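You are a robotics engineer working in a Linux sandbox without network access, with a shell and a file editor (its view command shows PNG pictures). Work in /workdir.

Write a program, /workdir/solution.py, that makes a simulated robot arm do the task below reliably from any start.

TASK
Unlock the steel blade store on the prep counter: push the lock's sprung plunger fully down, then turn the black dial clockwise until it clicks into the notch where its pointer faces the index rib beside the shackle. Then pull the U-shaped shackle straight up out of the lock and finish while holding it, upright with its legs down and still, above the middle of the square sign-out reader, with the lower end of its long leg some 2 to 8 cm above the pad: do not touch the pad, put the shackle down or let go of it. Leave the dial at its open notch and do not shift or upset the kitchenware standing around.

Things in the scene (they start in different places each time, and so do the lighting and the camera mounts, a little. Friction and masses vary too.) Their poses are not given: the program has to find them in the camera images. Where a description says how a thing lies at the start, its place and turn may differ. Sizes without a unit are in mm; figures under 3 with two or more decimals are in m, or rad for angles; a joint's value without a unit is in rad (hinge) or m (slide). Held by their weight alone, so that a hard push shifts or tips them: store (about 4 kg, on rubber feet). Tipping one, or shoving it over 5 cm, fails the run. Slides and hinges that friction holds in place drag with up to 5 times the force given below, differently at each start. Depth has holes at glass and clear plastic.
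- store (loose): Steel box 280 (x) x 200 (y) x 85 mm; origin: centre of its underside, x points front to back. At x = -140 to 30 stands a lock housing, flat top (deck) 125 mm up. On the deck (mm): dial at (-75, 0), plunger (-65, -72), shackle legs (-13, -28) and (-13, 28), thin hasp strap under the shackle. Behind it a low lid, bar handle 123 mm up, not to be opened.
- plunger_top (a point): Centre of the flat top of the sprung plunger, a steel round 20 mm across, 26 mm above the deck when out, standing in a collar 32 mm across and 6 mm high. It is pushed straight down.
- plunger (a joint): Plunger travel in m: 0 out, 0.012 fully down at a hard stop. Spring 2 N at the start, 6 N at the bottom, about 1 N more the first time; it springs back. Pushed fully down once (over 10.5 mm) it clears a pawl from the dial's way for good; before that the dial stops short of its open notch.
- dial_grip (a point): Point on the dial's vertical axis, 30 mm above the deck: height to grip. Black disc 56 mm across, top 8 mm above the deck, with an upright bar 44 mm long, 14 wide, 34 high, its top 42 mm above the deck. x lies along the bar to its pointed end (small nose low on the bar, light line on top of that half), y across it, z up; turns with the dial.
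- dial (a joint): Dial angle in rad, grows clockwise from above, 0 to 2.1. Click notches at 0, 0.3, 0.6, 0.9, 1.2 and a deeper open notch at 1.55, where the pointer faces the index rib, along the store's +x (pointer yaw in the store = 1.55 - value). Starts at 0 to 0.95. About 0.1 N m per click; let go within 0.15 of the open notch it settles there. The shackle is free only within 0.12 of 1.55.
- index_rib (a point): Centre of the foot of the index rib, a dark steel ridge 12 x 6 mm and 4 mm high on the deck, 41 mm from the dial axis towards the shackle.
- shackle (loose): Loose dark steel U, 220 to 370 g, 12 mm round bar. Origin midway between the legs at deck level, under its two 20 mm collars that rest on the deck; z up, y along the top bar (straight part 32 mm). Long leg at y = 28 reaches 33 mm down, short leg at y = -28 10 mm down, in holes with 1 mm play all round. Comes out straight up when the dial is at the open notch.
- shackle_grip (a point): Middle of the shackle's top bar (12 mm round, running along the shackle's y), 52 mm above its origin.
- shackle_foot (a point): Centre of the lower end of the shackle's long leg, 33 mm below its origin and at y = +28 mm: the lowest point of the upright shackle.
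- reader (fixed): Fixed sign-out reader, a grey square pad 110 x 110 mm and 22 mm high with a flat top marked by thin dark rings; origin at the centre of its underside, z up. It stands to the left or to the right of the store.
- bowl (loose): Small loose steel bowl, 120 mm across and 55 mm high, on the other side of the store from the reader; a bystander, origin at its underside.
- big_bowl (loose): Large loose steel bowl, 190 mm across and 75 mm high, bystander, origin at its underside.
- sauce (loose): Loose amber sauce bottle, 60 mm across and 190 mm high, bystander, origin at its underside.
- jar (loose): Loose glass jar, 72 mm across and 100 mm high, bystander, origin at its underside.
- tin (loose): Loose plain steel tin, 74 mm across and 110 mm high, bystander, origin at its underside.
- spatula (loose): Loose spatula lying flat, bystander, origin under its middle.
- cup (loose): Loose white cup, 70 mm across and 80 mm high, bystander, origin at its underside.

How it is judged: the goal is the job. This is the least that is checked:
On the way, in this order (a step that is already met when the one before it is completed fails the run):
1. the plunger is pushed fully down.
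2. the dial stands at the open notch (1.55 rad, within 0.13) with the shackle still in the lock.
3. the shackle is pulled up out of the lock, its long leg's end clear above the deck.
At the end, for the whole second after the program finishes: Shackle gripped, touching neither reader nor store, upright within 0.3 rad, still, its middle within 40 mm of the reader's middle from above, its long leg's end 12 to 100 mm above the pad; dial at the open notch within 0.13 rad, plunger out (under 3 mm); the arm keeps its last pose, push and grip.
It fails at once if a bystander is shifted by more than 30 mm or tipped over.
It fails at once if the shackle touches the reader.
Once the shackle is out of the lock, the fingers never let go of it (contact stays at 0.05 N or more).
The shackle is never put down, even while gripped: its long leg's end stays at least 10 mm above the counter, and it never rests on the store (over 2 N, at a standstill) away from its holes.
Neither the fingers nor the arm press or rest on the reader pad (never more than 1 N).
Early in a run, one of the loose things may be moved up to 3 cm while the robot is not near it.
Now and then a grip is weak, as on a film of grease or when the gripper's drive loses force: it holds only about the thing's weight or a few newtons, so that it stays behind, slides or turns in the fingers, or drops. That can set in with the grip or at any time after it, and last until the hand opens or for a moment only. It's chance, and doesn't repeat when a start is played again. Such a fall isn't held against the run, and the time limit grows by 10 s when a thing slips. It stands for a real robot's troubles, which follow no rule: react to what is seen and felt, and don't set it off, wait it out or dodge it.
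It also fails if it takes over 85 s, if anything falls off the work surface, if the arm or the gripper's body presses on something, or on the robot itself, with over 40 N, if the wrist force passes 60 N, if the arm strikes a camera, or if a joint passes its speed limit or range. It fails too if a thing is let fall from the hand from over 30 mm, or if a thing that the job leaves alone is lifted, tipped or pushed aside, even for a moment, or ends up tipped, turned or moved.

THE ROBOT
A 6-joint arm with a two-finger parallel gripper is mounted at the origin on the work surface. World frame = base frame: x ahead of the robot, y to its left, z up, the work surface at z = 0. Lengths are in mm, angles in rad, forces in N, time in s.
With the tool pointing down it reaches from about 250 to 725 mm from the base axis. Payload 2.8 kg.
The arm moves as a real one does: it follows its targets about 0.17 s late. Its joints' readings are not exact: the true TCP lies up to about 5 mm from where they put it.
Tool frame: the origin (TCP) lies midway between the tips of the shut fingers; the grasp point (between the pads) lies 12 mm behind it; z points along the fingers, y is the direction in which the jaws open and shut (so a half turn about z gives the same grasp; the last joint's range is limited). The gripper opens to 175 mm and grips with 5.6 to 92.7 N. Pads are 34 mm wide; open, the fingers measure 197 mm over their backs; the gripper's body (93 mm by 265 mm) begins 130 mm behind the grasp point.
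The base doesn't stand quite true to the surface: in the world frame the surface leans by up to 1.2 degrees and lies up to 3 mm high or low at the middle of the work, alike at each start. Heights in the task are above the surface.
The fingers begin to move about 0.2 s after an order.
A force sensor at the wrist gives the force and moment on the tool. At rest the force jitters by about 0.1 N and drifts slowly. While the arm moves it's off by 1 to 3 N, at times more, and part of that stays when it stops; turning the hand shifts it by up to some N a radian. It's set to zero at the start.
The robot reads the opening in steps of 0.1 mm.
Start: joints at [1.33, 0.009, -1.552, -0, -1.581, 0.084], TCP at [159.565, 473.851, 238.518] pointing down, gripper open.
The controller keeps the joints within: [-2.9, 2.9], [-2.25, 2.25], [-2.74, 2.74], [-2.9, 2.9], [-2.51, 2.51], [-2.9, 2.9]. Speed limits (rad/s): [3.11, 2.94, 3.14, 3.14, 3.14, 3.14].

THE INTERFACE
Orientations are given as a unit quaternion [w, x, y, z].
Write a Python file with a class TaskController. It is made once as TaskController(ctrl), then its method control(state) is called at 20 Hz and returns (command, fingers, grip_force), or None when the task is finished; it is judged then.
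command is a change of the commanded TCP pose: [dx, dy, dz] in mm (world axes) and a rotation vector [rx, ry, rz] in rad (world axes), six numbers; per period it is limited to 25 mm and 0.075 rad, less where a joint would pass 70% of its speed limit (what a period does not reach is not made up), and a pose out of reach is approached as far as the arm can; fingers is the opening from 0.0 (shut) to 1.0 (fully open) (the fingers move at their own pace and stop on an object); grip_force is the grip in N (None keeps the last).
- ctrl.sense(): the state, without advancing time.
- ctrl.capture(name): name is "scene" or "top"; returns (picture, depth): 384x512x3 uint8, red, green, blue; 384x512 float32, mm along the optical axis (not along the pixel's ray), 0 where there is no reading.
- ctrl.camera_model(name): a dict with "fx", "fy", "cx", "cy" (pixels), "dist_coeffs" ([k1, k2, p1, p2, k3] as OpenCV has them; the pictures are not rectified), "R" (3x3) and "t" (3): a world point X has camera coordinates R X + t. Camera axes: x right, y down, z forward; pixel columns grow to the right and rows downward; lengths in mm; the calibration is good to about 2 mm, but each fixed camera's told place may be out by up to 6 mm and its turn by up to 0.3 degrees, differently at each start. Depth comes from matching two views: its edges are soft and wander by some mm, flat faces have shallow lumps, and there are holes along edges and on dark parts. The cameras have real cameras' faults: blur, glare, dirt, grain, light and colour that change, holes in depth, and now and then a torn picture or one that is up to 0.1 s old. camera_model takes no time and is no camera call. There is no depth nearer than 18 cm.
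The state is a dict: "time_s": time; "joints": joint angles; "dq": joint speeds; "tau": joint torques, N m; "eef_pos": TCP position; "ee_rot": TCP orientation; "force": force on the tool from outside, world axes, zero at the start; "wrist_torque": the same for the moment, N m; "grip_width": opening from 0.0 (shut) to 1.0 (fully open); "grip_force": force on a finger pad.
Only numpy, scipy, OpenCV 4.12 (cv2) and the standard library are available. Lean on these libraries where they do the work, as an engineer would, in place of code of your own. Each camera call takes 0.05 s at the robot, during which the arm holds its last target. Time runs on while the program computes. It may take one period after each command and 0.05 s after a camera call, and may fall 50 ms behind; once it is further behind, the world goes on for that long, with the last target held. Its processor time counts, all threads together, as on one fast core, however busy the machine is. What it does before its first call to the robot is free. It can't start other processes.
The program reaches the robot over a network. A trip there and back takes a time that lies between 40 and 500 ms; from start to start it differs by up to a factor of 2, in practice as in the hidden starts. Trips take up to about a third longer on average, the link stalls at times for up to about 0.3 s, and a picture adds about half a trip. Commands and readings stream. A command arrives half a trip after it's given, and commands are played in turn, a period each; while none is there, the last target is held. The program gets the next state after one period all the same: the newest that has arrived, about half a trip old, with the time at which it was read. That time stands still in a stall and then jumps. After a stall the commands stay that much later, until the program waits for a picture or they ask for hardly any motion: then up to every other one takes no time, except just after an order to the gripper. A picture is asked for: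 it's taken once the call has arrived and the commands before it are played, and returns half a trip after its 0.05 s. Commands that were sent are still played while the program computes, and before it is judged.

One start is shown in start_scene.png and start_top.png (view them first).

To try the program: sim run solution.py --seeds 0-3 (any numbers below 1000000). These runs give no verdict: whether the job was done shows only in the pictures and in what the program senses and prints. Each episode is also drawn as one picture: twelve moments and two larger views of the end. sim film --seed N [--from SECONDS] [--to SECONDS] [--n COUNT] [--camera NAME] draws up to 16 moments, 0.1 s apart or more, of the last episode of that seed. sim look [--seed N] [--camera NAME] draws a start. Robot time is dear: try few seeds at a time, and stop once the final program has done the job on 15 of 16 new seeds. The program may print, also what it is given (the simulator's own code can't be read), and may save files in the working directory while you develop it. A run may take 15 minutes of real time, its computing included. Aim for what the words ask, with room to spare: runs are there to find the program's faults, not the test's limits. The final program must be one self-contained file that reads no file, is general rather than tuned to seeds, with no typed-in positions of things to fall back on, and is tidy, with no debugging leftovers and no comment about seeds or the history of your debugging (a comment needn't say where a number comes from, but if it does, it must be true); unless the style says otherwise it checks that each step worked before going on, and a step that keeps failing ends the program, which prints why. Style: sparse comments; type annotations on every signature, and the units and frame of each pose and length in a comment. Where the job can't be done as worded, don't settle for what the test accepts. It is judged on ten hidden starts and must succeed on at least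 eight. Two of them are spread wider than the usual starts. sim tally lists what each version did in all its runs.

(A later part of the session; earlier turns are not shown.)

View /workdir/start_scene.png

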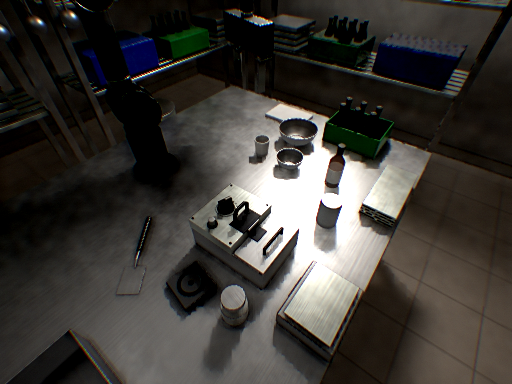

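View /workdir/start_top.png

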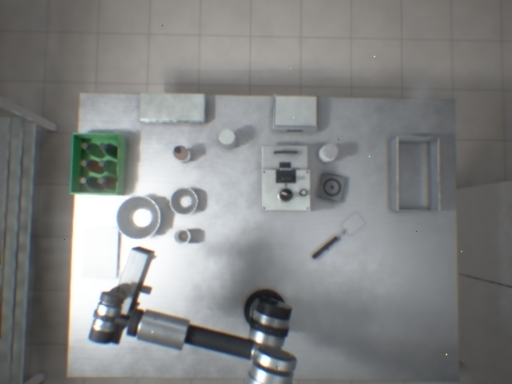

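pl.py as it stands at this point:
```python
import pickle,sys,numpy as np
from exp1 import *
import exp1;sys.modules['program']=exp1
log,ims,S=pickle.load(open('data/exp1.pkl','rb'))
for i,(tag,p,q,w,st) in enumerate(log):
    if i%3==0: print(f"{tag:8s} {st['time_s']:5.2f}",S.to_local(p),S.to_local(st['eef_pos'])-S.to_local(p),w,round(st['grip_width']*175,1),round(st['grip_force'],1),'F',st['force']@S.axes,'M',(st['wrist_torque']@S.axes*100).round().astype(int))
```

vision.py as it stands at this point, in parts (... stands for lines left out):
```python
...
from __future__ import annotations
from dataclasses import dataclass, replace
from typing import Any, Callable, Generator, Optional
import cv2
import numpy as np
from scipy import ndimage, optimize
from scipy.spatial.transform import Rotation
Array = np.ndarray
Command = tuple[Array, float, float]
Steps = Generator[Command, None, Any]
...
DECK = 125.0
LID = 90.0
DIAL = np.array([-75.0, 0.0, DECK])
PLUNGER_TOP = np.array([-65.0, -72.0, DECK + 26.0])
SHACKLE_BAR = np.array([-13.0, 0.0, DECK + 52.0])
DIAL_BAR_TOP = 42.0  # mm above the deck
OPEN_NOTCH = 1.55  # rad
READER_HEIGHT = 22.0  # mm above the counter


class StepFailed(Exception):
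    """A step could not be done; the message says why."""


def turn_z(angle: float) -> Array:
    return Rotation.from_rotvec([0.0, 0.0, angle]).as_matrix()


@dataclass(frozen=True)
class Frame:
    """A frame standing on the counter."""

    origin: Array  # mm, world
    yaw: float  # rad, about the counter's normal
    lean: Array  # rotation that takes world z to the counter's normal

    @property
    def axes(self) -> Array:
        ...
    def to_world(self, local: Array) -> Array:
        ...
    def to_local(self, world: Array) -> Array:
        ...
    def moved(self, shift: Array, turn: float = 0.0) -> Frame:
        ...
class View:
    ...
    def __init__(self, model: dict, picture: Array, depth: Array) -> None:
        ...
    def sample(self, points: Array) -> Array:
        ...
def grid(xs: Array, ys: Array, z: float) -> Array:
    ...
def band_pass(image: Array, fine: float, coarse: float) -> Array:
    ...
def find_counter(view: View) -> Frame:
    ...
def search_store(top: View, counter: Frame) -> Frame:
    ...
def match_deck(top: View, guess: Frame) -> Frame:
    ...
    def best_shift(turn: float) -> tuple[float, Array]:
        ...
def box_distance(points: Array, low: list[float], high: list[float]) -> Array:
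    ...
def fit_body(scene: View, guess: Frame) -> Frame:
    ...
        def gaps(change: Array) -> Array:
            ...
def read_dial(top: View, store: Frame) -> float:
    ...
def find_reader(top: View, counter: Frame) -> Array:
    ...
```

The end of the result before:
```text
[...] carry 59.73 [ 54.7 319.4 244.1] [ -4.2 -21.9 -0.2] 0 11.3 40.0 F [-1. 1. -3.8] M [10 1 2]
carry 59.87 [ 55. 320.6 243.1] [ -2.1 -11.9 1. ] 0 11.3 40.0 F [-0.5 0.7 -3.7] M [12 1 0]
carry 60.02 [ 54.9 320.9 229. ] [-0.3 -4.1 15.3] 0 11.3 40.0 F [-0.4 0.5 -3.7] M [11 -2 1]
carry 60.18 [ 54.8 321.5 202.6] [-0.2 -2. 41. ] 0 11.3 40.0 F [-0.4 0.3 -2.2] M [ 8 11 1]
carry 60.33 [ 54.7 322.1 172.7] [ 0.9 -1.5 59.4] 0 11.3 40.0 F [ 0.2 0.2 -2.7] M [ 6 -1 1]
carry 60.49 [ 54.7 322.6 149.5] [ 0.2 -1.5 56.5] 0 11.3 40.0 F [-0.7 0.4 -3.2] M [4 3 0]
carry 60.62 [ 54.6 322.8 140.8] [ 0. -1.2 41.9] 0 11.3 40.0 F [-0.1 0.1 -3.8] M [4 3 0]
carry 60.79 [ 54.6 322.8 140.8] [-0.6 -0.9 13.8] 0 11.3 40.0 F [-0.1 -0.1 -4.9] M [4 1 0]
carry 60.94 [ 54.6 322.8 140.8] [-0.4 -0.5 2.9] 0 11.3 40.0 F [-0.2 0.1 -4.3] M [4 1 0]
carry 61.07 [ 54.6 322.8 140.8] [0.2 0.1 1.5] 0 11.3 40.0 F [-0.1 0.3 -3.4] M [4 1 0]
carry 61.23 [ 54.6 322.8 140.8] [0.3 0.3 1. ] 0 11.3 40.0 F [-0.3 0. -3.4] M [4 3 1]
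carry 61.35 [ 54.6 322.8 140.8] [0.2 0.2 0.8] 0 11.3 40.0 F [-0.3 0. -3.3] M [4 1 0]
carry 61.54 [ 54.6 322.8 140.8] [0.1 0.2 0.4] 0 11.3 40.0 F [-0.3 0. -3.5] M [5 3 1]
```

```bash
cd /workdir; cat > motion.py <<'E'


def hand_down(frame: Frame, yaw: float) -> Rotation:
    """Tool orientation (world) square to the counter, the pads' width along `yaw` (rad) of `frame`."""
    return Rotation.from_matrix(frame.axes @ turn_z(yaw) @ np.diag([1.0, -1.0, -1.0]))


class Arm:
    """Motion primitives; each is a generator that yields one command per period."""

    def __init__(self, state: dict) -> None:
        self.state = state
        self.fresh = True  # whether the last period brought a new reading
        self.target = self.position.copy()  # mm, world
        self.attitude = Rotation.from_quat(np.roll(state["ee_rot"], -1))  # commanded, world
        self.opening = self.width  # mm, commanded
        self.squeeze = LIGHT_GRIP

    def update(self, state: dict) -> None:
        self.fresh = state["time_s"] > self.time
        self.state = state

    @property
    def time(self) -> float:
        return self.state["time_s"]

    @property
    def position(self) -> Array:
        """Measured TCP: mm, world."""
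        return np.asarray(self.state["eef_pos"])

    @property
    def force(self) -> Array:
        return np.asarray(self.state["force"])

    @property
    def width(self) -> float:
        """Measured opening: mm."""
        return self.state["grip_width"] * FULL_OPENING

    def command(self, target: Array, attitude: Optional[Rotation] = None) -> Command:
        """One period's command towards a TCP pose (mm, world)."""
        attitude = self.attitude if attitude is None else attitude
        change = np.r_[target - self.target, (attitude * self.attitude.inv()).as_rotvec()]
        self.target, self.attitude = np.array(target), attitude
        return change, self.opening / FULL_OPENING, self.squeeze

    def wait(self, done: Callable[[], bool], limit: float) -> Steps:
        """Hold still until `done` or for `limit` seconds; returns whether it came about."""
        deadline = self.time + limit
        while not done() and self.time < deadline:
            yield self.command(self.target)
        return done()

    def pause(self, duration: float) -> Steps:
        yield from self.wait(lambda: False, duration)

    def settle(self) -> Steps:
        """Wait until the readings show the arm at rest on its target."""
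        def arrived() -> bool:
            turn = Rotation.from_quat(np.roll(self.state["ee_rot"], -1)) * self.attitude.inv()
            return (np.linalg.norm(self.position - self.target) < 1.2 and turn.magnitude() < 0.015
                    and np.abs(self.state["dq"]).max() < 0.03)

        if not (yield from self.wait(arrived, 1.5)) and np.linalg.norm(self.position - self.target) > 6.0:
            raise StepFailed("the arm did not reach its target")

    def mean_force(self) -> Steps:
        """Wrist force (N, world) averaged over a few periods."""
        readings = []
        for _ in range(4):
            yield self.command(self.target)
            readings.append(self.force)
        return np.mean(readings, axis=0)

    def move(self, target: Array, attitude: Optional[Rotation] = None, speed: float = 250.0,
             turn_rate: float = 1.3, stop: Callable[[], bool] = lambda: False) -> Steps:
        """Smooth straight move to a TCP pose (mm, world) at the given peak speeds (mm/s, rad/s).

        Returns False if `stop` cut it short.
        """
        start, first = self.target, self.attitude
        turn = np.zeros(3) if attitude is None else (attitude * first.inv()).as_rotvec()
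        distance = np.linalg.norm(target - start)
        duration = max(distance / speed * np.pi / 2, np.linalg.norm(turn) / turn_rate * np.pi / 2,
                       np.pi * np.sqrt(distance / (2 * ACCELERATION)), 0.2)
        for phase in np.linspace(0.0, np.pi, int(np.ceil(duration / PERIOD)) + 1)[1:]:
            if stop():
                return False
            share = (1 - np.cos(phase)) / 2
            yield self.command(start + share * (target - start), Rotation.from_rotvec(share * turn) * first)
        return True

    def creep(self, direction: Array, distance: float, speed: float, stop: Callable[[], bool]) -> Steps:
        """Advance (mm, mm/s, world) only while readings arrive; returns whether `stop` ended it."""
        while distance > 0 and not stop():
            step = min(distance, speed * PERIOD) if self.fresh else 0.0
            distance -= step
            yield self.command(self.target + step * direction)
        return stop()

    def open(self, opening: float) -> Steps:
        """Set the fingers to an opening (mm) and wait for them."""
        self.opening = opening
        if not (yield from self.wait(lambda: abs(self.width - opening) < 2.0, 2.5)):
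            raise StepFailed("the fingers did not reach their opening")

    def close(self, squeeze: float) -> Steps:
        """Close the open fingers until they stop; returns the opening (mm)."""
        before = self.width
        self.opening, self.squeeze = 0.0, squeeze
        yield from self.wait(lambda: self.width < before - 1.0 or self.state["grip_force"] > 1.0, 1.5)
        for _ in range(10):
            before = self.width
            yield from self.pause(0.15)
            if abs(self.width - before) < 0.25:
                break
        return self.width


class TaskController:
    def __init__(self, ctrl: Any) -> None:
        self.ctrl = ctrl
        self.arm = Arm(ctrl.sense())
        self.store: Frame  # best estimate, in the world as the arm's readings have it
        self.reader: Array  # middle of the pad: mm, world
        self.dial = 0.0  # rad, best estimate
        self.steps = self.run()

    def control(self, state: dict) -> Optional[Command]:
        self.arm.update(state)
        try:
            return next(self.steps, None)
        except StepFailed as failure:
            print(f"Stopped: {failure}.")
            return None

    def run(self) -> Steps:
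        body = yield from self.attempt(self.survey)
        yield from self.approach(body)
        yield from self.attempt(self.press_plunger)
        yield from self.attempt(self.feel_plunger)
        yield from self.attempt(self.turn_dial, tries=4)
        yield from self.attempt(self.take_shackle, tries=4)
        yield from self.present_shackle()
        print("Done: the shackle is held over the reader.")

    def attempt(self, step: Callable[[], Steps], tries: int = 3) -> Steps:
        """Run a step, again if it fails; the last failure ends the program."""
        for _ in range(tries - 1):
            try:
                return (yield from step())
            except StepFailed as failure:
                print(f"Trying again: {failure}.")
        return (yield from step())

    def look(self, camera: str) -> View:
        return View(self.ctrl.camera_model(camera), *self.ctrl.capture(camera))

    def survey(self) -> Steps:
        """Find store, dial and reader; returns the store as the scene camera alone has it."""
        yield self.arm.command(self.arm.target)
        before, top, after = self.look("scene"), self.look("top"), self.look("scene")
        counter = find_counter(top)
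        deck = match_deck(top, search_store(top, counter))
        body = fit_body(after, replace(deck, lean=find_counter(after).lean))
        if np.linalg.norm(fit_body(before, body).origin - body.origin) > 4.0:
            raise StepFailed("the store moved between pictures")
        if np.linalg.norm(body.origin - deck.origin) > 35.0:
            raise StepFailed("the cameras disagree about the store")
        lean = Rotation.from_matrix([deck.lean, body.lean]).mean().as_matrix()
        self.store = Frame((deck.origin + body.origin) / 2, (deck.yaw + body.yaw) / 2, lean)
        self.reader = find_reader(top, counter) + self.store.origin - deck.origin
        self.dial = read_dial(top, deck)
        return body

    def approach(self, body: Frame) -> Steps:
        """Go above the plunger and follow the store if it has been moved since the survey."""
        arm = self.arm
        arm.opening = 0.0
        above = self.store.to_world(np.r_[PLUNGER_TOP[:2], TRAVEL_HEIGHT])
        yield from arm.move(above, hand_down(self.store, 0.0), speed=350.0)

        def refit() -> Steps:
            yield from arm.settle()
            first = fit_body(self.look("scene"), body)
            second = fit_body(self.look("scene"), first)
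            if np.linalg.norm(second.origin - first.origin) > 4.0:
                raise StepFailed("the store is still moving")
            return second

        now = yield from self.attempt(refit)
        self.store = replace(self.store, origin=self.store.origin + now.origin - body.origin,
                             yaw=self.store.yaw + now.yaw - body.yaw)

    def correct_store(self, shift: Array) -> None:
        """Take up an offset found by touch (mm, store frame); the cameras put the reader off by as much."""
        self.reader = self.reader + self.store.axes @ shift
        self.store = self.store.moved(shift)

    def height(self) -> float:
        """Measured TCP height: mm, store frame."""
        return self.store.to_local(self.arm.position)[2]

    def hover(self, point: Array, yaw: float, opening: float) -> Steps:
        """Go over the lock's parts to above a point (mm, store frame) and set the opening (mm)."""
        arm, store = self.arm, self.store
        here = store.to_local(arm.target)
        if here[2] < CLEAR_HEIGHT:
            yield from arm.move(store.to_world(np.r_[here[:2], CLEAR_HEIGHT]))
        arm.opening = opening
        yield from arm.move(store.to_world(np.r_[point[:2], CLEAR_HEIGHT]), hand_down(store, yaw))
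        yield from arm.open(opening)

    def lower(self, point: Array, speed: float = 70.0) -> Steps:
        """Bring the TCP down to a point (mm, store frame); returns the wrist force (N, world) there."""
        arm = self.arm
        start, free = arm.target, arm.force

        def blocked() -> bool:
            return arm.force[2] - free[2] > 8.0

        if (yield from arm.move(self.store.to_world(point), speed=speed, stop=blocked)):
            yield from arm.wait(lambda: blocked() or self.height() < point[2] + 2.0, 1.5)
        if blocked():
            yield from arm.move(start)
            raise StepFailed("the fingers met something on the way down")
        yield from arm.settle()
        return (yield from arm.mean_force())

    def press_plunger(self) -> Steps:
        """Push the plunger to its hard stop, which also gives the deck's true height."""
        arm, down = self.arm, -self.store.axes[:, 2]
        yield from self.hover(PLUNGER_TOP, 0.0, 0.0)
        free = yield from self.lower(PLUNGER_TOP + [0.0, 0.0, 13.0])

        def push() -> float:
            return (free - arm.force) @ down

        def touching() -> bool:
            return push() > 3.0 or (push() > 1.0 and arm.state["grip_force"] > 0.5)

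        def at_stop() -> bool:
            return push() > 9.5

        if not (yield from arm.creep(down, 28.0, 10.0, touching)):
            raise StepFailed("the fingers missed the plunger")
        first_touch = self.height()
        ahead = first_touch - self.store.to_local(arm.target)[2]
        yield from arm.creep(down, 8.0 - ahead, 8.0, at_stop)
        stopped = yield from arm.creep(down, 9.0, 2.5, at_stop)
        yield from arm.pause(0.4)
        bottom = self.height()
        if not (stopped and at_stop() and first_touch - bottom > 7.0):
            raise StepFailed("the plunger did not go down to its stop")
        self.correct_store(np.array([0.0, 0.0, bottom - (PLUNGER_TOP[2] - PLUNGER_TRAVEL)]))
        yield from arm.move(arm.target - 22.0 * down, speed=50.0)
        yield from arm.settle()

    def feel_plunger(self) -> Steps:
        """Pinch the plunger lightly from two sides to find where the lock is for the arm.

        Off centre, one finger stops on it: the opening tells how far, the wrist force which way.
        """
        arm, opening = self.arm, 54.0  # mm
        waist = PLUNGER_TOP - [0.0, 0.0, 14.0]
        yield from arm.open(opening)
        yield from self.lower(waist)
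        for axis, yaw in ((1, 0.0), (0, np.pi / 2)):
            yield from arm.move(self.store.to_world(waist), hand_down(self.store, yaw))
            yield from arm.settle()
            free = yield from arm.mean_force()
            slack = (yield from arm.close(LIGHT_GRIP)) - PLUNGER_WIDTH
            side = ((yield from arm.mean_force()) - free) @ self.store.axes[:, axis]
            shift = np.zeros(3)
            shift[axis] = self.store.to_local(arm.position)[axis] + np.sign(side) * max(slack, 0.0) / 2 - waist[axis]
            yield from arm.open(opening)
            if slack < -2.0 or (slack > 1.5 and abs(side) < 2.0):
                raise StepFailed("the plunger was not felt between the fingers")
            self.correct_store(shift)

    def turn_dial(self) -> Steps:
        """Turn the dial to its open notch; its bar lying flat between the pads there proves it."""
        arm, store = self.arm, self.store
        start = OPEN_NOTCH - max(self.dial, 0.03)
        yield from self.hover(DIAL, start, 44.0)
        free = yield from self.lower(DIAL + [0.0, 0.0, 18.0])
        free_torque = arm.state["wrist_torque"][2]
        gripped = abs((yield from arm.close(DIAL_GRIP)) - DIAL_BAR_WIDTH) < 3.0

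        def strained() -> bool:
            return (arm.width > DIAL_BAR_WIDTH + 3.0 or abs(arm.state["wrist_torque"][2] - free_torque) > 0.6
                    or np.linalg.norm(arm.force - free) > 30.0)

        yaw = start
        for phase in np.linspace(0.0, np.pi, int((0.5 + start / 0.5) / PERIOD)):
            if not gripped or strained():
                break
            yaw = start * (1 + np.cos(phase)) / 2
            load = arm.force - free
            give = 0.006 * (load - np.clip(load, -2.0, 2.0)) * arm.fresh  # mm, world
            yield arm.command(arm.target + give, hand_down(store, yaw))
        yield from arm.settle()
        lag = np.arctan((arm.width - DIAL_BAR_WIDTH) / PAD_WIDTH)
        self.dial = OPEN_NOTCH - yaw - max(lag, 0.0)
        yield from arm.open(max(arm.width + 10.0, 34.0))
        if not gripped:
            raise StepFailed("the dial's bar was not between the fingers")
        if abs(self.dial - OPEN_NOTCH) > 0.06:
            raise StepFailed("the dial stopped short of its open notch")

    def holding(self) -> bool:
        return abs(self.arm.width - SHACKLE_THICKNESS) < 3.0

    def take_shackle(self) -> Steps:
        """Grip the shackle's top bar and pull it straight up, clear of everything on the counter."""
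        arm, up = self.arm, self.store.axes[:, 2]
        grip = SHACKLE_BAR - [0.0, 0.0, GRIP_DEPTH]
        yield from self.hover(SHACKLE_BAR, np.pi / 2, 36.0)
        free = yield from self.lower(grip)
        yield from arm.close(SHACKLE_GRIP)

        def caught() -> bool:
            return (free - arm.force) @ up > 13.0

        def trouble() -> bool:
            return caught() or not self.holding()

        if not (yield from arm.creep(up, 4.0, 4.0, trouble)):
            yield from arm.creep(up, 38.0, 25.0, trouble)
        if trouble():
            reason = "the shackle is caught in the lock" if caught() else "the shackle stayed behind"
            if caught():
                yield from arm.move(self.store.to_world(grip), speed=40.0)
                yield from arm.settle()
            yield from arm.open(36.0)
            raise StepFailed(reason)

    def present_shackle(self) -> Steps:
        arm, store = self.arm, self.store
        up = store.axes[:, 2]
        lost = lambda: not self.holding()
        hang = 85.0 - GRIP_DEPTH
        high = store.to_world(np.r_[SHACKLE_BAR[:2], 215.0 + hang])
        end = self.reader + (55.0 + hang) * up
        swing = np.arctan2(end[1], end[0]) - np.arctan2(high[1], high[0])
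        ok = yield from arm.move(high, speed=120.0, stop=lost)
        ok = ok and (yield from arm.move(end + (high - end) @ up * up, hand_down(store, np.pi / 2 + swing), stop=lost))
        ok = ok and (yield from arm.move(end, speed=150.0, stop=lost))
        yield from arm.settle()
        yield from arm.pause(0.4)
        if lost():
            raise StepFailed("the shackle fell")
E
python3 - <<'E'
s=open('vision.py').read()
s=s.replace('''READER_HEIGHT = 22.0  # mm above the counter
''','''READER_HEIGHT = 22.0  # mm above the counter
PLUNGER_WIDTH = 20.0
PLUNGER_TRAVEL = 12.0
DIAL_BAR_WIDTH = 14.0
SHACKLE_THICKNESS = 12.0
CLEAR_HEIGHT = DECK + 72.0  # TCP height that clears the lock's parts
TRAVEL_HEIGHT = 235.0  # TCP height that clears the kitchenware

PERIOD = 0.05  # s
ACCELERATION = 700.0  # mm/s^2
FULL_OPENING = 175.0  # mm
PAD_WIDTH = 34.0  # mm
GRIP_DEPTH = 16.0  # mm from the fingertips to the middle of the shackle's top bar
LIGHT_GRIP, DIAL_GRIP, SHACKLE_GRIP = 5.6, 22.0, 60.0  # N
''')
open('solution.py','w').write(s+open('motion.py').read())
E
cat > devtail.py <<'E'


import pickle, os, time as _t
np.set_printoptions(precision=1,suppress=True,linewidth=200)
_Base=TaskController
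class TaskController(_Base):
    def __init__(s,ctrl):
        s.log=[];s.ims=[];s.tag='';s.peak={};super().__init__(ctrl);s.name=f"data/r{int(_t.time()*1000)%10**8}.pkl"
    def look(s,c):
        a=s.ctrl.capture(c);m=s.ctrl.camera_model(c);s.ims.append((s.arm.time,s.tag,c,m,*a));return View(m,*a)
    def correct_store(s,sh):
        print('   shift',sh);super().correct_store(sh)
    def control(s,st):
        c=super().control(st)
        g=s.steps;names=[]
        while g is not None and hasattr(g,'gi_code'): names.append(g.gi_code.co_name);g=g.gi_yieldfrom
        names=[n for n in names if n not in('run','attempt')] or ['end']
        if names[0]!=s.tag:
            if s.tag: print(f"  {s.tag} ->{st['time_s']:.1f}s peakF {s.pk:.0f} w {s.arm.width:.1f}", f"dial {s.dial:.2f} yaw {s.store.yaw:.2f} {s.store.origin} rd {s.reader}" if s.tag in('survey','approach') and hasattr(s,'reader') else '')
            s.tag=names[0];s.pk=0
        s.pk=max(s.pk,np.linalg.norm(st['force']))
        s.log.append(('/'.join(names),s.arm.target.copy(),s.arm.opening,st))
        if c is None:
            s.look('scene');s.look('top')
            pickle.dump((s.log,s.ims,(s.store.origin,s.store.axes) if hasattr(s,'store') else None),open(s.name,'wb'));print('  ',s.name)
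        return c
E
cat > pl.py <<'E'
import pickle,sys,numpy as np
np.set_printoptions(precision=1,suppress=True,linewidth=200)
log,ims,(o,A)=pickle.load(open(sys.argv[1],'rb'));a,b,n=map(float,sys.argv[2:5])
for i,(tag,p,w,st) in enumerate(log):
    if i%n==0 and a<=st['time_s']<=b: print(' '.join(f"{tag} {st['time_s']:5.2f} {(p-o)@A} {(st['eef_pos']-p)@A} {w:.0f} {st['grip_width']*175:.1f} {st['grip_force']:.1f} F{st['force']@A} M{(st['wrist_torque']@A*100).round().astype(int)}".split()))
E
cat > dev.sh <<'E'
cat solution.py devtail.py $EXTRA > dev.py; sim run dev.py --seeds "$@"
E
time sh dev.sh 0-3
```

```text
seed 0: ran (44.61 s, 0.28 s of it while the program computed)
  peaks (forces smoothed over 0.04 s; joint_speed as a share of its limit): {'wrist_N': 17.69, 'joint_speed': 0.41}
  printed:
      survey ->0.0s peakF 0 w 175.0 dial 0.39 yaw -0.34 [ 510.8 -141.1    8.9] rd [ 524.2 -420.    35.6]
      approach ->4.7s peakF 7 w 0.5 dial 0.39 yaw -0.33 [ 510.5 -140.7    9.2] rd [ 524.2 -420.    35.6]
       shift [ 0.   0.  -6.6]
      press_plunger ->13.8s peakF 18 w 0.5 
       shift [0.  0.4 0. ]
       shift [-2.5  0.   0. ]
      feel_plunger ->21.9s peakF 13 w 52.7 
      turn_dial ->30.0s peakF 9 w 33.1 
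      take_shackle ->37.3s peakF 6 w 11.4 
    Done: the shackle is held over the reader.
      present_shackle ->42.6s peakF 4 w 11.4 
       data/r26082919.pkl
seed 1: ran (41.08 s, 0.33 s of it while the program computed)
  peaks (forces smoothed over 0.04 s; joint_speed as a share of its limit): {'wrist_N': 15.85, 'joint_speed': 0.41}
  printed:
      survey ->0.0s peakF 0 w 175.0 dial 0.48 yaw 0.32 [478.6 152.1  -1.6] rd [582.3 427.4  16.6]
      approach ->3.4s peakF 3 w 0.5 dial 0.48 yaw 0.32 [478.5 151.6  -1.3] rd [582.3 427.4  16.6]
       shift [ 0.   0.  -1.2]
      press_plunger ->11.6s peakF 17 w 0.5 
       shift [ 0.  -5.1  0. ]
       shift [-1.4  0.   0. ]
      feel_plunger ->19.2s peakF 17 w 52.7 
      turn_dial ->26.4s peakF 12 w 33.1 
      take_shackle ->33.7s peakF 4 w 11.2 
    Done: the shackle is held over the reader.
      present_shackle ->39.2s peakF 4 w 11.2 
       data/r26082922.pkl
seed 2: ran (43.13 s, 0.3 s of it while the program computed)
  peaks (forces smoothed over 0.04 s; joint_speed as a share of its limit): {'wrist_N': 15.32, 'joint_speed': 0.42}
  printed:
      survey ->0.0s peakF 0 w 175.0 dial 0.25 yaw -0.29 [600.  -37.1   5.9] rd [ 579.2 -349.5   33.7]
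      approach ->4.3s peakF 3 w 0.5 dial 0.25 yaw -0.29 [600.1 -37.3   5.8] rd [ 579.2 -349.5   33.7]
       shift [ 0.   0.  -4.4]
      press_plunger ->12.8s peakF 16 w 0.5 
       shift [ 0.  -2.7  0. ]
       shift [-3.  0.  0.]
      feel_plunger ->20.7s peakF 16 w 52.8 
      turn_dial ->28.4s peakF 10 w 32.2 
      take_shackle ->35.8s peakF 4 w 11.2 
    Done: the shackle is held over the reader.
      present_shackle ->41.4s peakF 4 w 11.2 
       data/r26082938.pkl
seed 3: ran (41.88 s, 0.23 s of it while the program computed)
  peaks (forces smoothed over 0.04 s; joint_speed as a share of its limit): {'wrist_N': 16.03, 'joint_speed': 0.46}
  printed:
      survey ->0.0s peakF 0 w 175.0 dial 0.58 yaw 0.06 [511.3 -48.    2.2] rd [541.2 286.1  17.1]
      approach ->4.1s peakF 2 w 0.5 dial 0.58 yaw 0.06 [511.5 -47.7   2.2] rd [541.2 286.1  17.1]
       shift [ 0.   0.  -1.3]
      press_plunger ->12.3s peakF 16 w 0.5 
       shift [0.  4.1 0. ]
       shift [-2.1  0.   0. ]
      feel_plunger ->20.2s peakF 12 w 52.9 
      turn_dial ->27.3s peakF 7 w 32.5 
      take_shackle ->34.6s peakF 4 w 11.2 
    Done: the shackle is held over the reader.
      present_shackle ->40.1s peakF 5 w 11.2 
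       data/r26082896.pkl
seed 0 drawn, picture: /workdir/pics/film_13_0.png
seed 1 drawn, picture: /workdir/pics/film_13_1.png
seed 2 drawn, picture: /workdir/pics/film_13_2.png
seed 3 drawn, picture: /workdir/pics/film_13_3.png
4 run

real	0m52.544s
user	0m0.036s
sys	0m0.007s
```

View /workdir/pics/film_13_0.png

```bash
cd /workdir; python3 pl.py data/r26082922.pkl 6 34 4
```

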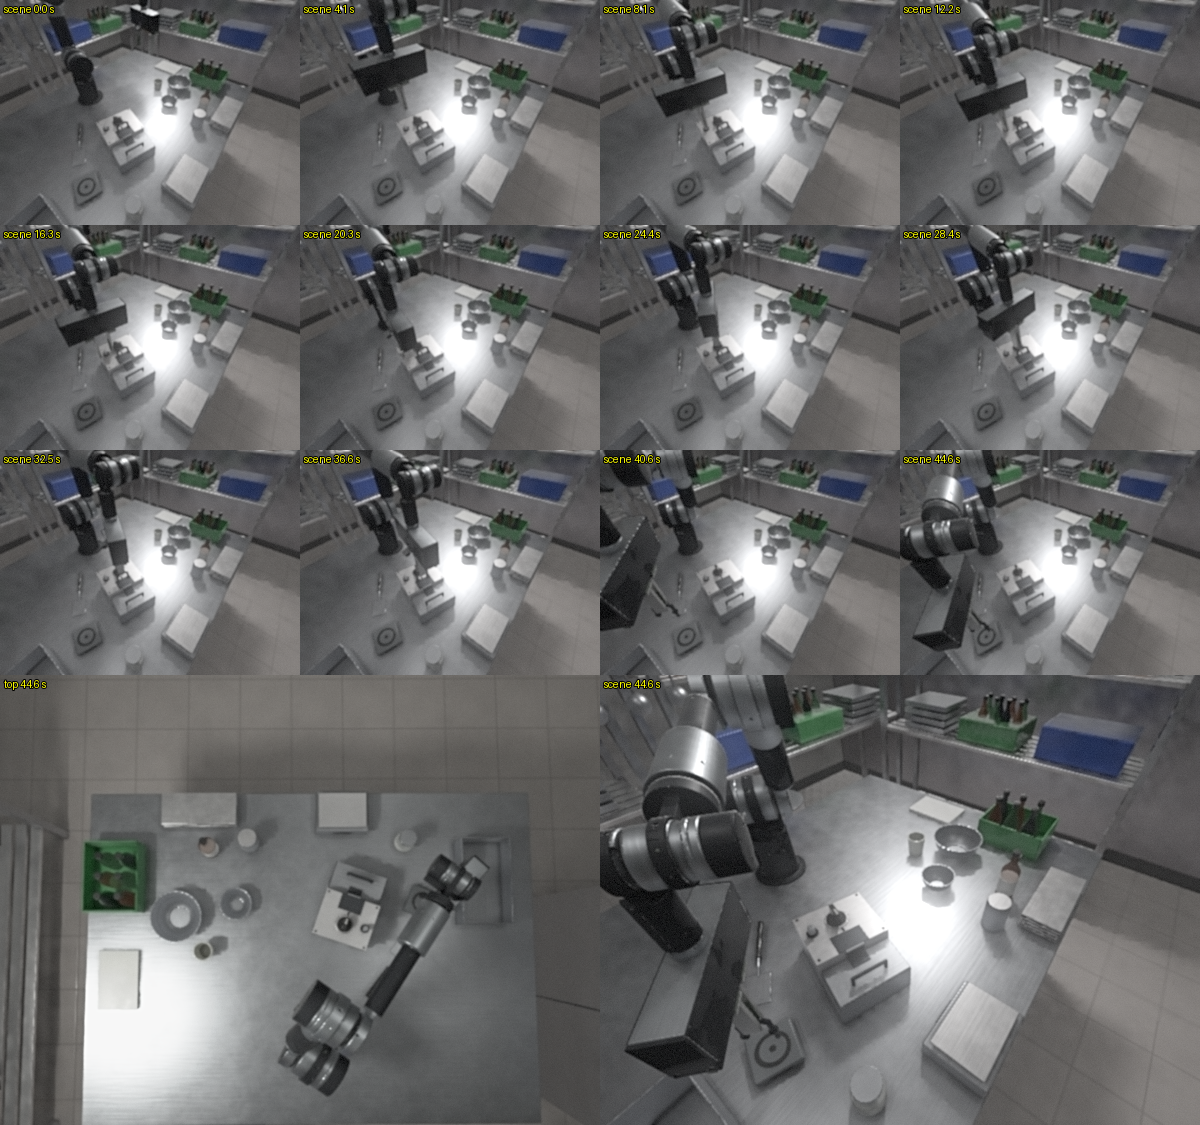

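```text
press_plunger/creep 6.01 [-63.6 -66.9 161.2] [0.2 0.1 3.5] 0 0.5 0.0 F[-2.6 0.6 0.3] M[ 4 2 -1]
press_plunger/creep 6.22 [-63.6 -66.9 159.2] [0.1 0. 3.4] 0 0.5 0.0 F[-2.5 0.7 0.3] M[6 1 0]
press_plunger/creep 6.41 [-63.6 -66.9 157.2] [ 0.1 -0. 3.6] 0 0.5 0.0 F[-2.5 0.7 0.3] M[ 4 2 -1]
press_plunger/creep 6.62 [-63.6 -66.9 155.2] [ 0.1 -0.1 3.6] 0 0.5 0.0 F[-2. 0.6 0.1] M[5 2 1]
press_plunger/creep 6.81 [-63.6 -66.9 153.2] [ 0.1 -0.1 3.7] 0 0.5 0.0 F[-2. 0.7 0.1] M[7 1 0]
press_plunger/creep 7.02 [-63.6 -66.9 151.2] [ 0.1 -0. 3.6] 0 0.5 0.0 F[-1.9 0.3 0.3] M[ 4 0 -1]
press_plunger/creep 7.22 [-63.6 -66.9 149.2] [ 0.1 -0. 3.6] 0 0.5 0.0 F[-2.3 0.5 0.1] M[6 1 0]
press_plunger/creep 7.42 [-63.6 -66.9 147.3] [0.1 0. 3.6] 0 0.5 0.9 F[-2.8 0.2 2. ] M[-2 11 -2]
press_plunger/creep 7.62 [-63.6 -66.9 145.7] [ 0.1 -0. 3.2] 0 0.5 1.2 F[-2.9 1.6 2.4] M[27 17 0]
press_plunger/creep 7.81 [-63.6 -66.9 144.1] [ 0.1 -0. 3.1] 0 0.5 1.5 F[-2.7 1.2 3.5] M[24 22 1]
press_plunger/creep 7.99 [-63.6 -66.9 142.9] [ 0.1 -0. 2.9] 0 0.5 2.2 F[-3.1 0.8 5. ] M[18 32 -2]
press_plunger/creep 8.22 [-63.6 -66.9 142.4] [ 0.1 -0. 1.6] 0 0.5 2.5 F[-3.2 1.1 5. ] M[11 36 0]
press_plunger/creep 8.42 [-63.6 -66.9 141.9] [ 0.1 -0. 1.2] 0 0.5 2.6 F[-3.6 0.8 5.6] M[10 41 -2]
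press_plunger/creep 8.62 [-63.6 -66.9 141.4] [ 0. -0. 1.2] 0 0.5 2.7 F[-3.7 0.9 5.7] M[11 42 -2]
press_plunger/creep 8.82 [-63.6 -66.9 140.9] [ 0.1 -0. 1.2] 0 0.5 2.8 F[-3.8 0.8 6. ] M[ 8 44 -2]
press_plunger/creep 9.02 [-63.6 -66.9 140.4] [ 0.1 -0. 1.2] 0 0.5 2.9 F[-3.9 0.8 5.9] M[ 8 44 1]
press_plunger/creep 9.22 [-63.6 -66.9 139.9] [ 0. -0. 1.2] 0 0.5 3.0 F[-3.8 0.7 6.4] M[ 7 48 -1]
press_plunger/creep 9.42 [-63.6 -66.9 139.4] [ 0. -0. 1.3] 0 0.5 3.0 F[-3.9 0.9 6.3] M[ 7 48 -2]
press_plunger/creep 9.61 [-63.6 -66.9 138.9] [ 0. -0. 1.3] 0 0.5 3.1 F[-3.8 0.8 6.6] M[ 6 49 0]
press_plunger/creep 9.82 [-63.6 -66.9 138.4] [ 0. -0. 1.3] 0 0.5 3.2 F[-4. 0.8 6.9] M[ 5 50 0]
press_plunger/creep 10.02 [-63.6 -66.9 137.9] [ 0. -0. 1.3] 0 0.5 3.3 F[-4.1 0.8 6.7] M[ 5 52 -2]
press_plunger/pause/wait 10.22 [-63.6 -66.9 137.6] [ 0.1 -0.1 1.4] 0 0.5 5.7 F[-5. 0.7 11.5] M[ 5 83 -2]
press_plunger/pause/wait 10.42 [-63.6 -66.9 137.6] [ 0.1 -0.1 1.4] 0 0.5 7.4 F[-5.8 0.9 15. ] M[ 5 106 -3]
press_plunger/move 10.61 [-63.6 -66.9 138.7] [ 0.1 -0.1 0.3] 0 0.5 7.7 F[-6. 0.9 15.6] M[ 7 112 -2]
press_plunger/move 10.81 [-63.6 -66.9 146.2] [ 0.1 -0.1 -7.2] 0 0.5 7.7 F[-6.1 0.9 15.6] M[ 6 111 -4]
press_plunger/move 11.03 [-63.6 -66.9 155.5] [ 0. -0. -15.9] 0 0.5 2.7 F[-3. 1.1 5.4] M[17 22 0]
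press_plunger/move 11.21 [-63.6 -66.9 159.6] [ -0. -0.1 -13.5] 0 0.5 1.6 F[-0.9 3.2 3.1] M[ 82 -36 -1]
press_plunger/settle/wait 11.40 [-63.6 -66.9 159.6] [-0.3 -0.3 -4.1] 0 0.5 0.0 F[-2.1 0.4 0. ] M[ 5 3 -1]
feel_plunger/open/wait 11.62 [-63.6 -66.9 159.6] [-0.1 -0.4 -0.5] 54 0.5 0.0 F[-2.3 0.5 -0.2] M[6 1 0]
feel_plunger/open/wait 11.81 [-63.6 -66.9 159.6] [-0.1 -0.4 -0. ] 54 0.5 0.0 F[-2.3 0.4 -0.4] M[4 2 1]
feel_plunger/open/wait 12.01 [-63.6 -66.9 159.6] [-0. -0.4 0.2] 54 21.9 0.0 F[-2.2 0.2 -0.2] M[3 2 0]
feel_plunger/lower/move 12.21 [-63.6 -66.9 159.2] [-0. -0.4 0.7] 54 53.1 0.0 F[-2.3 0.3 -0.2] M[3 2 0]
feel_plunger/lower/move 12.42 [-63.6 -66.9 149.9] [ 0. -0.4 10. ] 54 54.0 0.0 F[-2.3 0.1 -0.2] M[ 4 2 -1]
feel_plunger/lower/move 12.62 [-63.6 -66.9 138.8] [ 0.5 -0.3 20. ] 54 54.0 0.0 F[-2. 0.5 1. ] M[ 5 1 -1]
feel_plunger/lower/wait 12.82 [-63.6 -66.9 137. ] [ 0.4 -0. 10.5] 54 54.0 0.0 F[-1.9 0.4 0.1] M[ 3 2 -2]
feel_plunger/lower/wait 13.00 [-63.6 -66.9 137. ] [-0.2 0.2 2.1] 54 54.0 0.0 F[-2.4 -0.1 -0. ] M[ 4 1 -2]
feel_plunger/lower/mean_force 13.22 [-63.6 -66.9 137. ] [0.2 0.2 0.7] 54 54.0 0.0 F[-2.3 0.3 0.4] M[4 0 1]
feel_plunger/move 13.40 [-63.6 -66.9 137. ] [0.2 0.2 0.5] 54 54.0 0.0 F[-2.3 0.4 0.4] M[5 0 1]
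feel_plunger/mean_force 13.62 [-63.6 -66.9 137. ] [0.1 0.2 0.3] 54 54.0 0.0 F[-2.2 0.5 0.3] M[ 3 2 -1]
feel_plunger/close/wait 13.82 [-63.6 -66.9 137. ] [0.1 0.2 0.3] 0 54.0 0.0 F[-2.1 0.5 0.3] M[ 5 0 -1]
feel_plunger/close/wait 14.01 [-63.6 -66.9 137. ] [0.1 0.2 0.3] 0 54.0 0.0 F[-2.1 0.5 0.2] M[4 1 1]
feel_plunger/close/pause/wait 14.21 [-63.6 -66.9 137. ] [ 0.1 -1.1 0.4] 0 28.0 5.9 F[ -2. -12.8 -1.9] M[-333 7 -2]
feel_plunger/close/pause/wait 14.40 [-63.6 -66.9 137. ] [ 0.1 -1.2 0.4] 0 27.9 5.6 F[ -2.1 -10.6 -1.2] M[-301 6 -1]
feel_plunger/mean_force 14.59 [-63.6 -66.9 137. ] [ 0.1 -1.2 0.4] 0 27.9 5.6 F[ -2.1 -10.6 -1.2] M[-301 5 0]
feel_plunger/open/wait 14.81 [-63.6 -66.9 137. ] [ 0.1 -1.2 0.4] 54 27.9 5.6 F[ -2.1 -10.7 -1.3] M[-300 5 -1]
feel_plunger/open/wait 15.01 [-63.6 -66.9 137. ] [ 0.1 -0.9 0.3] 54 29.8 0.0 F[-2.4 1.5 -0.4] M[19 4 0]
feel_plunger/move 15.22 [-63.6 -66.9 137. ] [ 0.2 -0. 0.3] 54 53.3 0.0 F[-2.3 0.4 -0. ] M[ 4 -1 0]
feel_plunger/move 15.42 [-63.6 -67.2 137. ] [0.2 0.4 0.2] 54 54.0 0.0 F[-2.1 0.2 0.2] M[ 5 3 -1]
feel_plunger/move 15.62 [-63.6 -67.7 137. ] [0.2 1. 0.2] 54 54.0 0.0 F[-2.5 0.3 -0.1] M[6 2 0]
feel_plunger/move 15.80 [-63.6 -68.4 137. ] [0.2 1.7 0.2] 54 54.0 0.0 F[-1.9 0.2 -0.3] M[4 1 0]
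feel_plunger/move 16.02 [-63.6 -69.2 137. ] [ 0. 2.2 -0. ] 54 54.0 0.0 F[-1.7 0.1 0.4] M[5 1 0]
feel_plunger/move 16.22 [-63.6 -70.1 137. ] [-0.2 2.3 -0.2] 54 54.0 0.0 F[-1.4 0.2 -0.1] M[4 0 1]
feel_plunger/move 16.42 [-63.6 -70.8 137. ] [-0.4 2.2 -0.5] 54 54.0 0.0 F[-0.3 0.1 0.2] M[ 5 0 -1]
feel_plunger/move 16.61 [-63.6 -71.5 137. ] [-0.6 2.1 -0.7] 54 54.0 0.0 F[ 0.5 0.1 -0.1] M[ 4 -2 0]
feel_plunger/move 16.80 [-63.6 -71.9 137. ] [-0.8 1.8 -0.9] 54 54.0 0.0 F[0.8 0.8 0.3] M[ 5 -1 1]
feel_plunger/move 17.02 [-63.6 -72. 137. ] [-1. 1.3 -1.2] 54 54.0 0.0 F[1.4 0.8 0.3] M[ 4 -2 -1]
feel_plunger/settle/wait 17.21 [-63.6 -72. 137. ] [-1.1 1. -1.3] 54 54.0 0.0 F[ 1.5 1.7 -0.3] M[ 3 -1 -1]
feel_plunger/settle/wait 17.41 [-63.6 -72. 137. ] [-0.8 0.6 -1. ] 54 54.0 0.0 F[ 1.4 1.1 -0.2] M[ 4 -1 -2]
feel_plunger/mean_force 17.62 [-63.6 -72. 137. ] [-0. 0.2 -0.1] 54 54.0 0.0 F[ 1.5 1.4 -0. ] M[ 5 -2 -2]
feel_plunger/close/wait 17.81 [-63.6 -72. 137. ] [0.2 0. 0.1] 0 54.0 0.0 F[1.5 1.5 0.1] M[ 6 1 -4]
feel_plunger/close/wait 18.01 [-63.6 -72. 137. ] [0.3 0. 0.2] 0 54.0 0.0 F[1.5 1.6 0. ] M[ 6 -1 -1]
feel_plunger/close/pause/wait 18.21 [-63.6 -72. 137. ] [-0.3 0. 0.2] 0 21.5 6.5 F[-16.2 0.9 4.4] M[ -9 417 -3]
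feel_plunger/mean_force 18.42 [-63.6 -72. 137. ] [-1.4 0. 0.2] 0 19.7 5.6 F[-2.8 0.5 1.5] M[-11 117 1]
feel_plunger/open/wait 18.62 [-63.6 -72. 137. ] [-1.4 0. 0.2] 54 19.7 5.6 F[-2.7 0.6 1.4] M[-11 116 1]
feel_plunger/open/wait 18.81 [-63.6 -72. 137. ] [-1.4 0. 0.2] 54 19.7 5.6 F[-2.7 0.5 1.4] M[-12 116 0]
feel_plunger/open/wait 19.02 [-63.6 -72. 137. ] [-1.1 0.2 0.3] 54 31.7 0.0 F[1.6 1. 0.3] M[ 5 -3 -3]
turn_dial/hover/move 19.22 [-63.6 -72. 140. ] [-1.1 0.2 -2.7] 54 53.6 0.0 F[1.5 0.8 0.1] M[ 5 -2 -1]
turn_dial/hover/move 19.42 [-63.6 -72. 160.3] [ -0.8 0.1 -22.8] 54 54.0 0.0 F[ 1.2 0.9 -0.3] M[ 6 1 -1]
turn_dial/hover/move 19.61 [-63.6 -72. 185.7] [ -0. -0.1 -40.6] 54 54.0 0.0 F[ 1.2 1.3 -1.1] M[ 4 -1 -2]
turn_dial/hover/move 19.82 [-63.6 -72. 197. ] [ 0.5 -0.5 -26.8] 54 54.0 0.0 F[1.9 0.7 0.2] M[ 3 0 -1]
turn_dial/hover/move 20.01 [-65.5 -60.1 197. ] [ 2.6 -12.8 -6.5] 44 54.0 0.0 F[1.4 1.1 0.7] M[ 5 1 -3]
turn_dial/hover/move 20.22 [-69.9 -32.2 197. ] [ 6.2 -37.1 -0.3] 44 51.2 0.0 F[ 1.1 0.7 -0.3] M[-4 3 -2]
turn_dial/hover/move 20.42 [-73.9 -6.9 197. ] [ 8.5 -43.8 1.8] 44 44.1 0.0 F[ 1.7 0.4 -0.6] M[ 0 -1 -1]
turn_dial/lower/move 20.62 [-75. 0. 196.8] [ 5.4 -23. 2.2] 44 43.9 0.0 F[ 0.1 0.4 -0.5] M[ 9 2 -2]
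turn_dial/lower/move 20.82 [-75. 0. 191.8] [ 2.4 -4.1 7.3] 44 43.9 0.0 F[ 0.3 1. -0.2] M[14 2 -3]
turn_dial/lower/move 21.02 [-75. 0. 181.5] [-0.2 -0.6 15.2] 44 43.9 0.0 F[0.4 0.2 0.6] M[ 7 6 -2]
turn_dial/lower/move 21.22 [-75. 0. 168.3] [-0.2 -0.4 21. ] 44 43.9 0.0 F[0.3 0.2 0.3] M[ 6 -1 -2]
turn_dial/lower/move 21.42 [-75. 0. 155.5] [ 0.2 -0.1 22.6] 44 43.9 0.0 F[0.7 0.5 0.6] M[4 0 1]
turn_dial/lower/move 21.62 [-75. 0. 146.3] [ 0. 0.1 17.8] 44 43.9 0.0 F[-0. 0.2 -0.1] M[5 1 0]
turn_dial/lower/move 21.82 [-75. 0. 143.] [-0. 0.3 9.4] 44 43.9 0.0 F[0.7 0.5 0.3] M[5 0 0]
turn_dial/lower/wait 22.01 [-75. 0. 143.] [-0. 0.4 2.5] 44 43.9 0.0 F[ 0.6 0.3 -0.4] M[ 4 -1 -2]
turn_dial/lower/mean_force 22.22 [-75. 0. 143.] [0.1 0.5 0.6] 44 43.9 0.0 F[0.6 0.3 0.2] M[ 4 0 -1]
turn_dial/close/wait 22.41 [-75. 0. 143.] [0.2 0.5 0.4] 0 43.9 0.0 F[0.6 0.3 0.3] M[ 5 -2 -1]
turn_dial/close/wait 22.60 [-75. 0. 143.] [0.1 0.5 0.3] 0 43.9 0.0 F[0.5 0.4 0.4] M[4 1 0]
turn_dial/close/pause/wait 22.80 [-75. 0. 143.] [0.9 0.6 0.3] 0 14.0 23.4 F[0.8 4.3 2. ] M[74 14 47]
turn_dial 23.02 [-75. -0. 143.] [0.9 0.5 0.3] 0 13.9 22.0 F[0.2 2.1 3.1] M[61 41 -4]
turn_dial 23.22 [-75. 0. 143.] [0.9 0.5 0.3] 0 13.9 22.0 F[0.4 3.2 3.7] M[93 39 3]
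turn_dial 23.42 [-75. 0. 143.1] [0.9 0.5 0.2] 0 13.9 22.0 F[0.6 4.3 4.2] M[120 31 5]
turn_dial 23.62 [-75. 0.1 143.1] [0.9 0.4 0.2] 0 13.9 22.0 F[1.3 4.4 3.8] M[128 6 5]
turn_dial 23.82 [-75. 0.1 143.1] [0.9 0.3 0.1] 0 13.9 22.0 F[3. 3. 3.] M[105 -43 4]
turn_dial 24.02 [-74.9 0.2 143.1] [1. 0.2 0.2] 0 13.9 22.0 F[5. 2.1 1.3] M[ 49 -108 14]
turn_dial 24.22 [-74.8 0.1 143.1] [1. 0.2 0.2] 0 13.9 22.0 F[7.6 0.2 0.1] M[ 3 -191 9]
turn_dial 24.41 [-74.7 0.1 143.1] [0.9 0.1 0.2] 0 13.9 22.0 F[ 9.8 -1.5 -1.5] M[ -48 -252 5]
turn_dial 24.61 [-74.5 0. 143.1] [0.8 0. 0.2] 0 13.9 22.0 F[ 9.7 -1.9 -0.8] M[ -62 -259 13]
turn_dial 24.82 [-74.4 -0. 143.2] [ 0.7 -0.1 0.1] 0 13.9 22.0 F[ 9.2 -1.8 3.5] M[ -62 -261 5]
turn_dial 25.02 [-74.2 -0.1 143.2] [ 0.6 -0.2 0. ] 0 13.9 22.0 F[ 8.9 -2.1 7. ] M[ -64 -263 15]
turn_dial 25.22 [-74.1 -0.1 143.4] [ 0.6 -0.3 -0.1] 0 13.9 22.0 F[ 7. -1.8 7.5] M[ -75 -216 7]
turn_dial 25.42 [-74. -0.1 143.5] [ 0.6 -0.4 -0.3] 0 13.9 22.0 F[ 4.3 -2.1 8.5] M[ -85 -154 3]
turn_dial/settle/wait 25.62 [-74. -0.2 143.6] [ 0.6 -0.4 -0.4] 0 13.9 22.0 F[ 2.6 -2.4 8.5] M[ -91 -103 0]
turn_dial/settle/wait 25.81 [-74. -0.2 143.6] [ 0.6 -0.5 -0.4] 0 13.9 22.0 F[ 1.4 -2.2 8.7] M[-96 -70 2]
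turn_dial/open/wait 26.02 [-74. -0.2 143.6] [ 0.6 -0.5 -0.4] 34 13.9 22.0 F[ 1.6 -2.4 8.2] M[-96 -78 1]
turn_dial/open/wait 26.22 [-74. -0.2 143.6] [ 0.6 -0.5 -0.4] 34 13.9 22.0 F[ 1.5 -2.5 8.3] M[-99 -74 3]
take_shackle/hover/move 26.42 [-74. -0.2 144.4] [-0.8 -0.5 -1.6] 34 33.1 0.0 F[-2.1 0.3 0.1] M[7 0 0]
take_shackle/hover/move 26.61 [-74. -0.2 160.8] [ -0.7 -0.5 -17.8] 34 34.0 0.0 F[-2.1 0.5 -0.2] M[3 0 1]
take_shackle/hover/move 26.80 [-74. -0.2 185.5] [ -0.9 -0.6 -37.9] 34 34.0 0.0 F[-2.5 0.3 -0.7] M[4 0 0]
take_shackle/hover/move 27.02 [-74. -0.2 197. ] [ 0.6 -0.9 -29. ] 34 34.0 0.0 F[-1.8 0.5 1.8] M[6 1 0]
take_shackle/hover/move 27.22 [-72.3 -0.1 197. ] [ -1.9 -0.6 -15. ] 36 34.0 0.0 F[-2.2 0.3 0.1] M[ 5 4 -2]
take_shackle/hover/move 27.42 [-67.6 -0.1 197. ] [-5.8 -0.2 -1.7] 36 34.0 0.0 F[-2.1 0.6 0.8] M[5 2 0]
take_shackle/hover/move 27.62 [-60.2 -0.1 197. ] [-12.1 -0.1 1.3] 36 35.9 0.0 F[-2.3 0.5 0.5] M[ 4 4 -1]
take_shackle/hover/move 27.81 [-51. -0.1 197. ] [-17.8 0.2 1.9] 36 36.1 0.0 F[-2.7 0.2 0.2] M[3 3 1]
take_shackle/hover/move 28.00 [-41. -0.1 197. ] [-22.3 0.8 1.9] 36 36.1 0.0 F[-1.7 -0.5 0.3] M[5 2 0]
take_shackle/hover/move 28.22 [-31.2 -0. 197. ] [-23.4 1.6 1.9] 36 36.1 0.0 F[-0.7 0.5 0.4] M[ 6 -1 0]
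take_shackle/hover/move 28.42 [-22.8 -0. 197. ] [-21.9 1.8 1.9] 36 36.1 0.0 F[-0.5 -0.3 0.2] M[5 1 0]
take_shackle/hover/move 28.62 [-16.7 -0. 197. ] [-18.4 1.8 1.9] 36 36.1 0.0 F[-0.1 0.2 0. ] M[4 1 1]
take_shackle/hover/move 28.81 [-13.4 -0. 197. ] [-13.3 1.9 1.8] 36 36.1 0.0 F[1.5 0.7 0.2] M[ 5 -1 0]
take_shackle/lower/move 29.01 [-13. 0. 195.8] [-7. 1.9 3. ] 36 36.1 0.0 F[1.9 1.1 0.4] M[ 3 -4 0]
take_shackle/lower/move 29.21 [-13. 0. 187.] [-3.1 2. 11.7] 36 36.1 0.0 F[ 1.3 1.3 -0.2] M[ 4 -3 -1]
take_shackle/lower/move 29.42 [-13. 0. 174.1] [-0.3 1.2 23.5] 36 36.1 0.0 F[ 1.4 1.2 -0.1] M[ 4 2 -2]
take_shackle/lower/move 29.62 [-13. 0. 163.7] [ 1. 0.4 26.6] 36 36.1 0.0 F[1.7 1. 0.3] M[ 4 -1 0]
take_shackle/lower/wait 29.82 [-13. 0. 161.] [ 0.2 0. 15.9] 36 36.1 0.0 F[ 1.4 1.2 -0. ] M[ 4 -2 -3]
take_shackle/lower/wait 30.02 [-13. 0. 161.] [-0.1 -0. 5. ] 36 36.1 0.0 F[ 1.6 1. -0.1] M[ 4 -2 -1]
take_shackle/lower/mean_force 30.22 [-13. 0. 161.] [0. 0. 0.9] 36 36.1 0.0 F[ 1.7 1.5 -0.1] M[ 4 -1 -1]
take_shackle/close/wait 30.41 [-13. 0. 161.] [0.2 0. 0.5] 0 36.1 0.0 F[1.7 1.5 0.1] M[ 5 -1 -2]
take_shackle/close/wait 30.61 [-13. 0. 161.] [0.1 0. 0.4] 0 36.1 0.0 F[1.8 1.7 0.2] M[ 5 -1 -2]
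take_shackle/close/pause/wait 30.82 [-13. 0. 161.] [0.1 0. 0.4] 0 25.7 0.0 F[1.8 1.6 0. ] M[ 5 -2 -3]
take_shackle/close/pause/wait 31.01 [-13. 0. 161.] [0.2 0. 0.3] 0 11.2 60.0 F[2. 1.5 2.2] M[ 6 -7 0]
take_shackle/creep 31.22 [-13. -0. 161.4] [ 0.1 0.1 -0.1] 0 11.2 60.0 F[2.1 1.6 2.2] M[ 8 -8 1]
take_shackle/creep 31.42 [-13. -0. 162.2] [ 0.1 0. -0.9] 0 11.2 60.0 F[2.1 1.5 2.2] M[ 6 -8 -1]
take_shackle/creep 31.62 [-13. -0. 163.] [ 0.1 0. -1.7] 0 11.2 60.0 F[2. 1.6 2.1] M[ 5 -8 1]
take_shackle/creep 31.81 [-13. -0. 163.8] [ 0.1 0. -2.5] 0 11.2 60.0 F[2. 1.5 2. ] M[ 7 -6 -1]
take_shackle/creep 32.02 [-13. -0. 164.6] [-0.3 0.1 -2.4] 0 11.2 60.0 F[ 1.8 1.4 -2.5] M[ 6 -2 -2]
take_shackle/creep 32.22 [-13. -0. 167.5] [-0.2 0.1 -4.1] 0 11.2 60.0 F[ 1.3 1.2 -2.5] M[ 3 -2 -2]
take_shackle/creep 32.42 [-13. -0. 172.5] [-0.3 0.1 -8. ] 0 11.2 60.0 F[ 1.4 1.5 -2.7] M[ 7 0 -1]
take_shackle/creep 32.62 [-13. -0. 177.5] [-0.1 0. -8.7] 0 11.2 60.0 F[ 1.3 1.2 -2.5] M[ 4 -1 -2]
take_shackle/creep 32.82 [-13. -0. 182.5] [ 0.1 -0. -8.2] 0 11.2 60.0 F[ 1.7 1.5 -2.8] M[ 3 0 -2]
take_shackle/creep 33.02 [-13. 0. 187.5] [ 0.1 -0.1 -8.2] 0 11.2 60.0 F[ 1.1 1.3 -2.3] M[ 4 1 -2]
take_shackle/creep 33.22 [-13. 0. 192.5] [ 0.1 -0.2 -8.2] 0 11.2 60.0 F[ 1.4 1.1 -2.3] M[ 6 -1 -1]
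take_shackle/creep 33.42 [-13. 0. 197.5] [ 0.1 -0.3 -8.2] 0 11.2 60.0 F[ 1.4 1.3 -3. ] M[ 4 1 -1]
take_shackle/creep 33.62 [-13. 0. 202.5] [ 0.1 -0.4 -8.2] 0 11.2 60.0 F[ 1.5 1.3 -2.5] M[ 4 -1 0]
present_shackle/move 33.82 [-13. 0. 206.7] [ 0.1 -0.4 -7.3] 0 11.2 60.0 F[ 1.6 1.3 -2.8] M[ 4 -1 -1]
```

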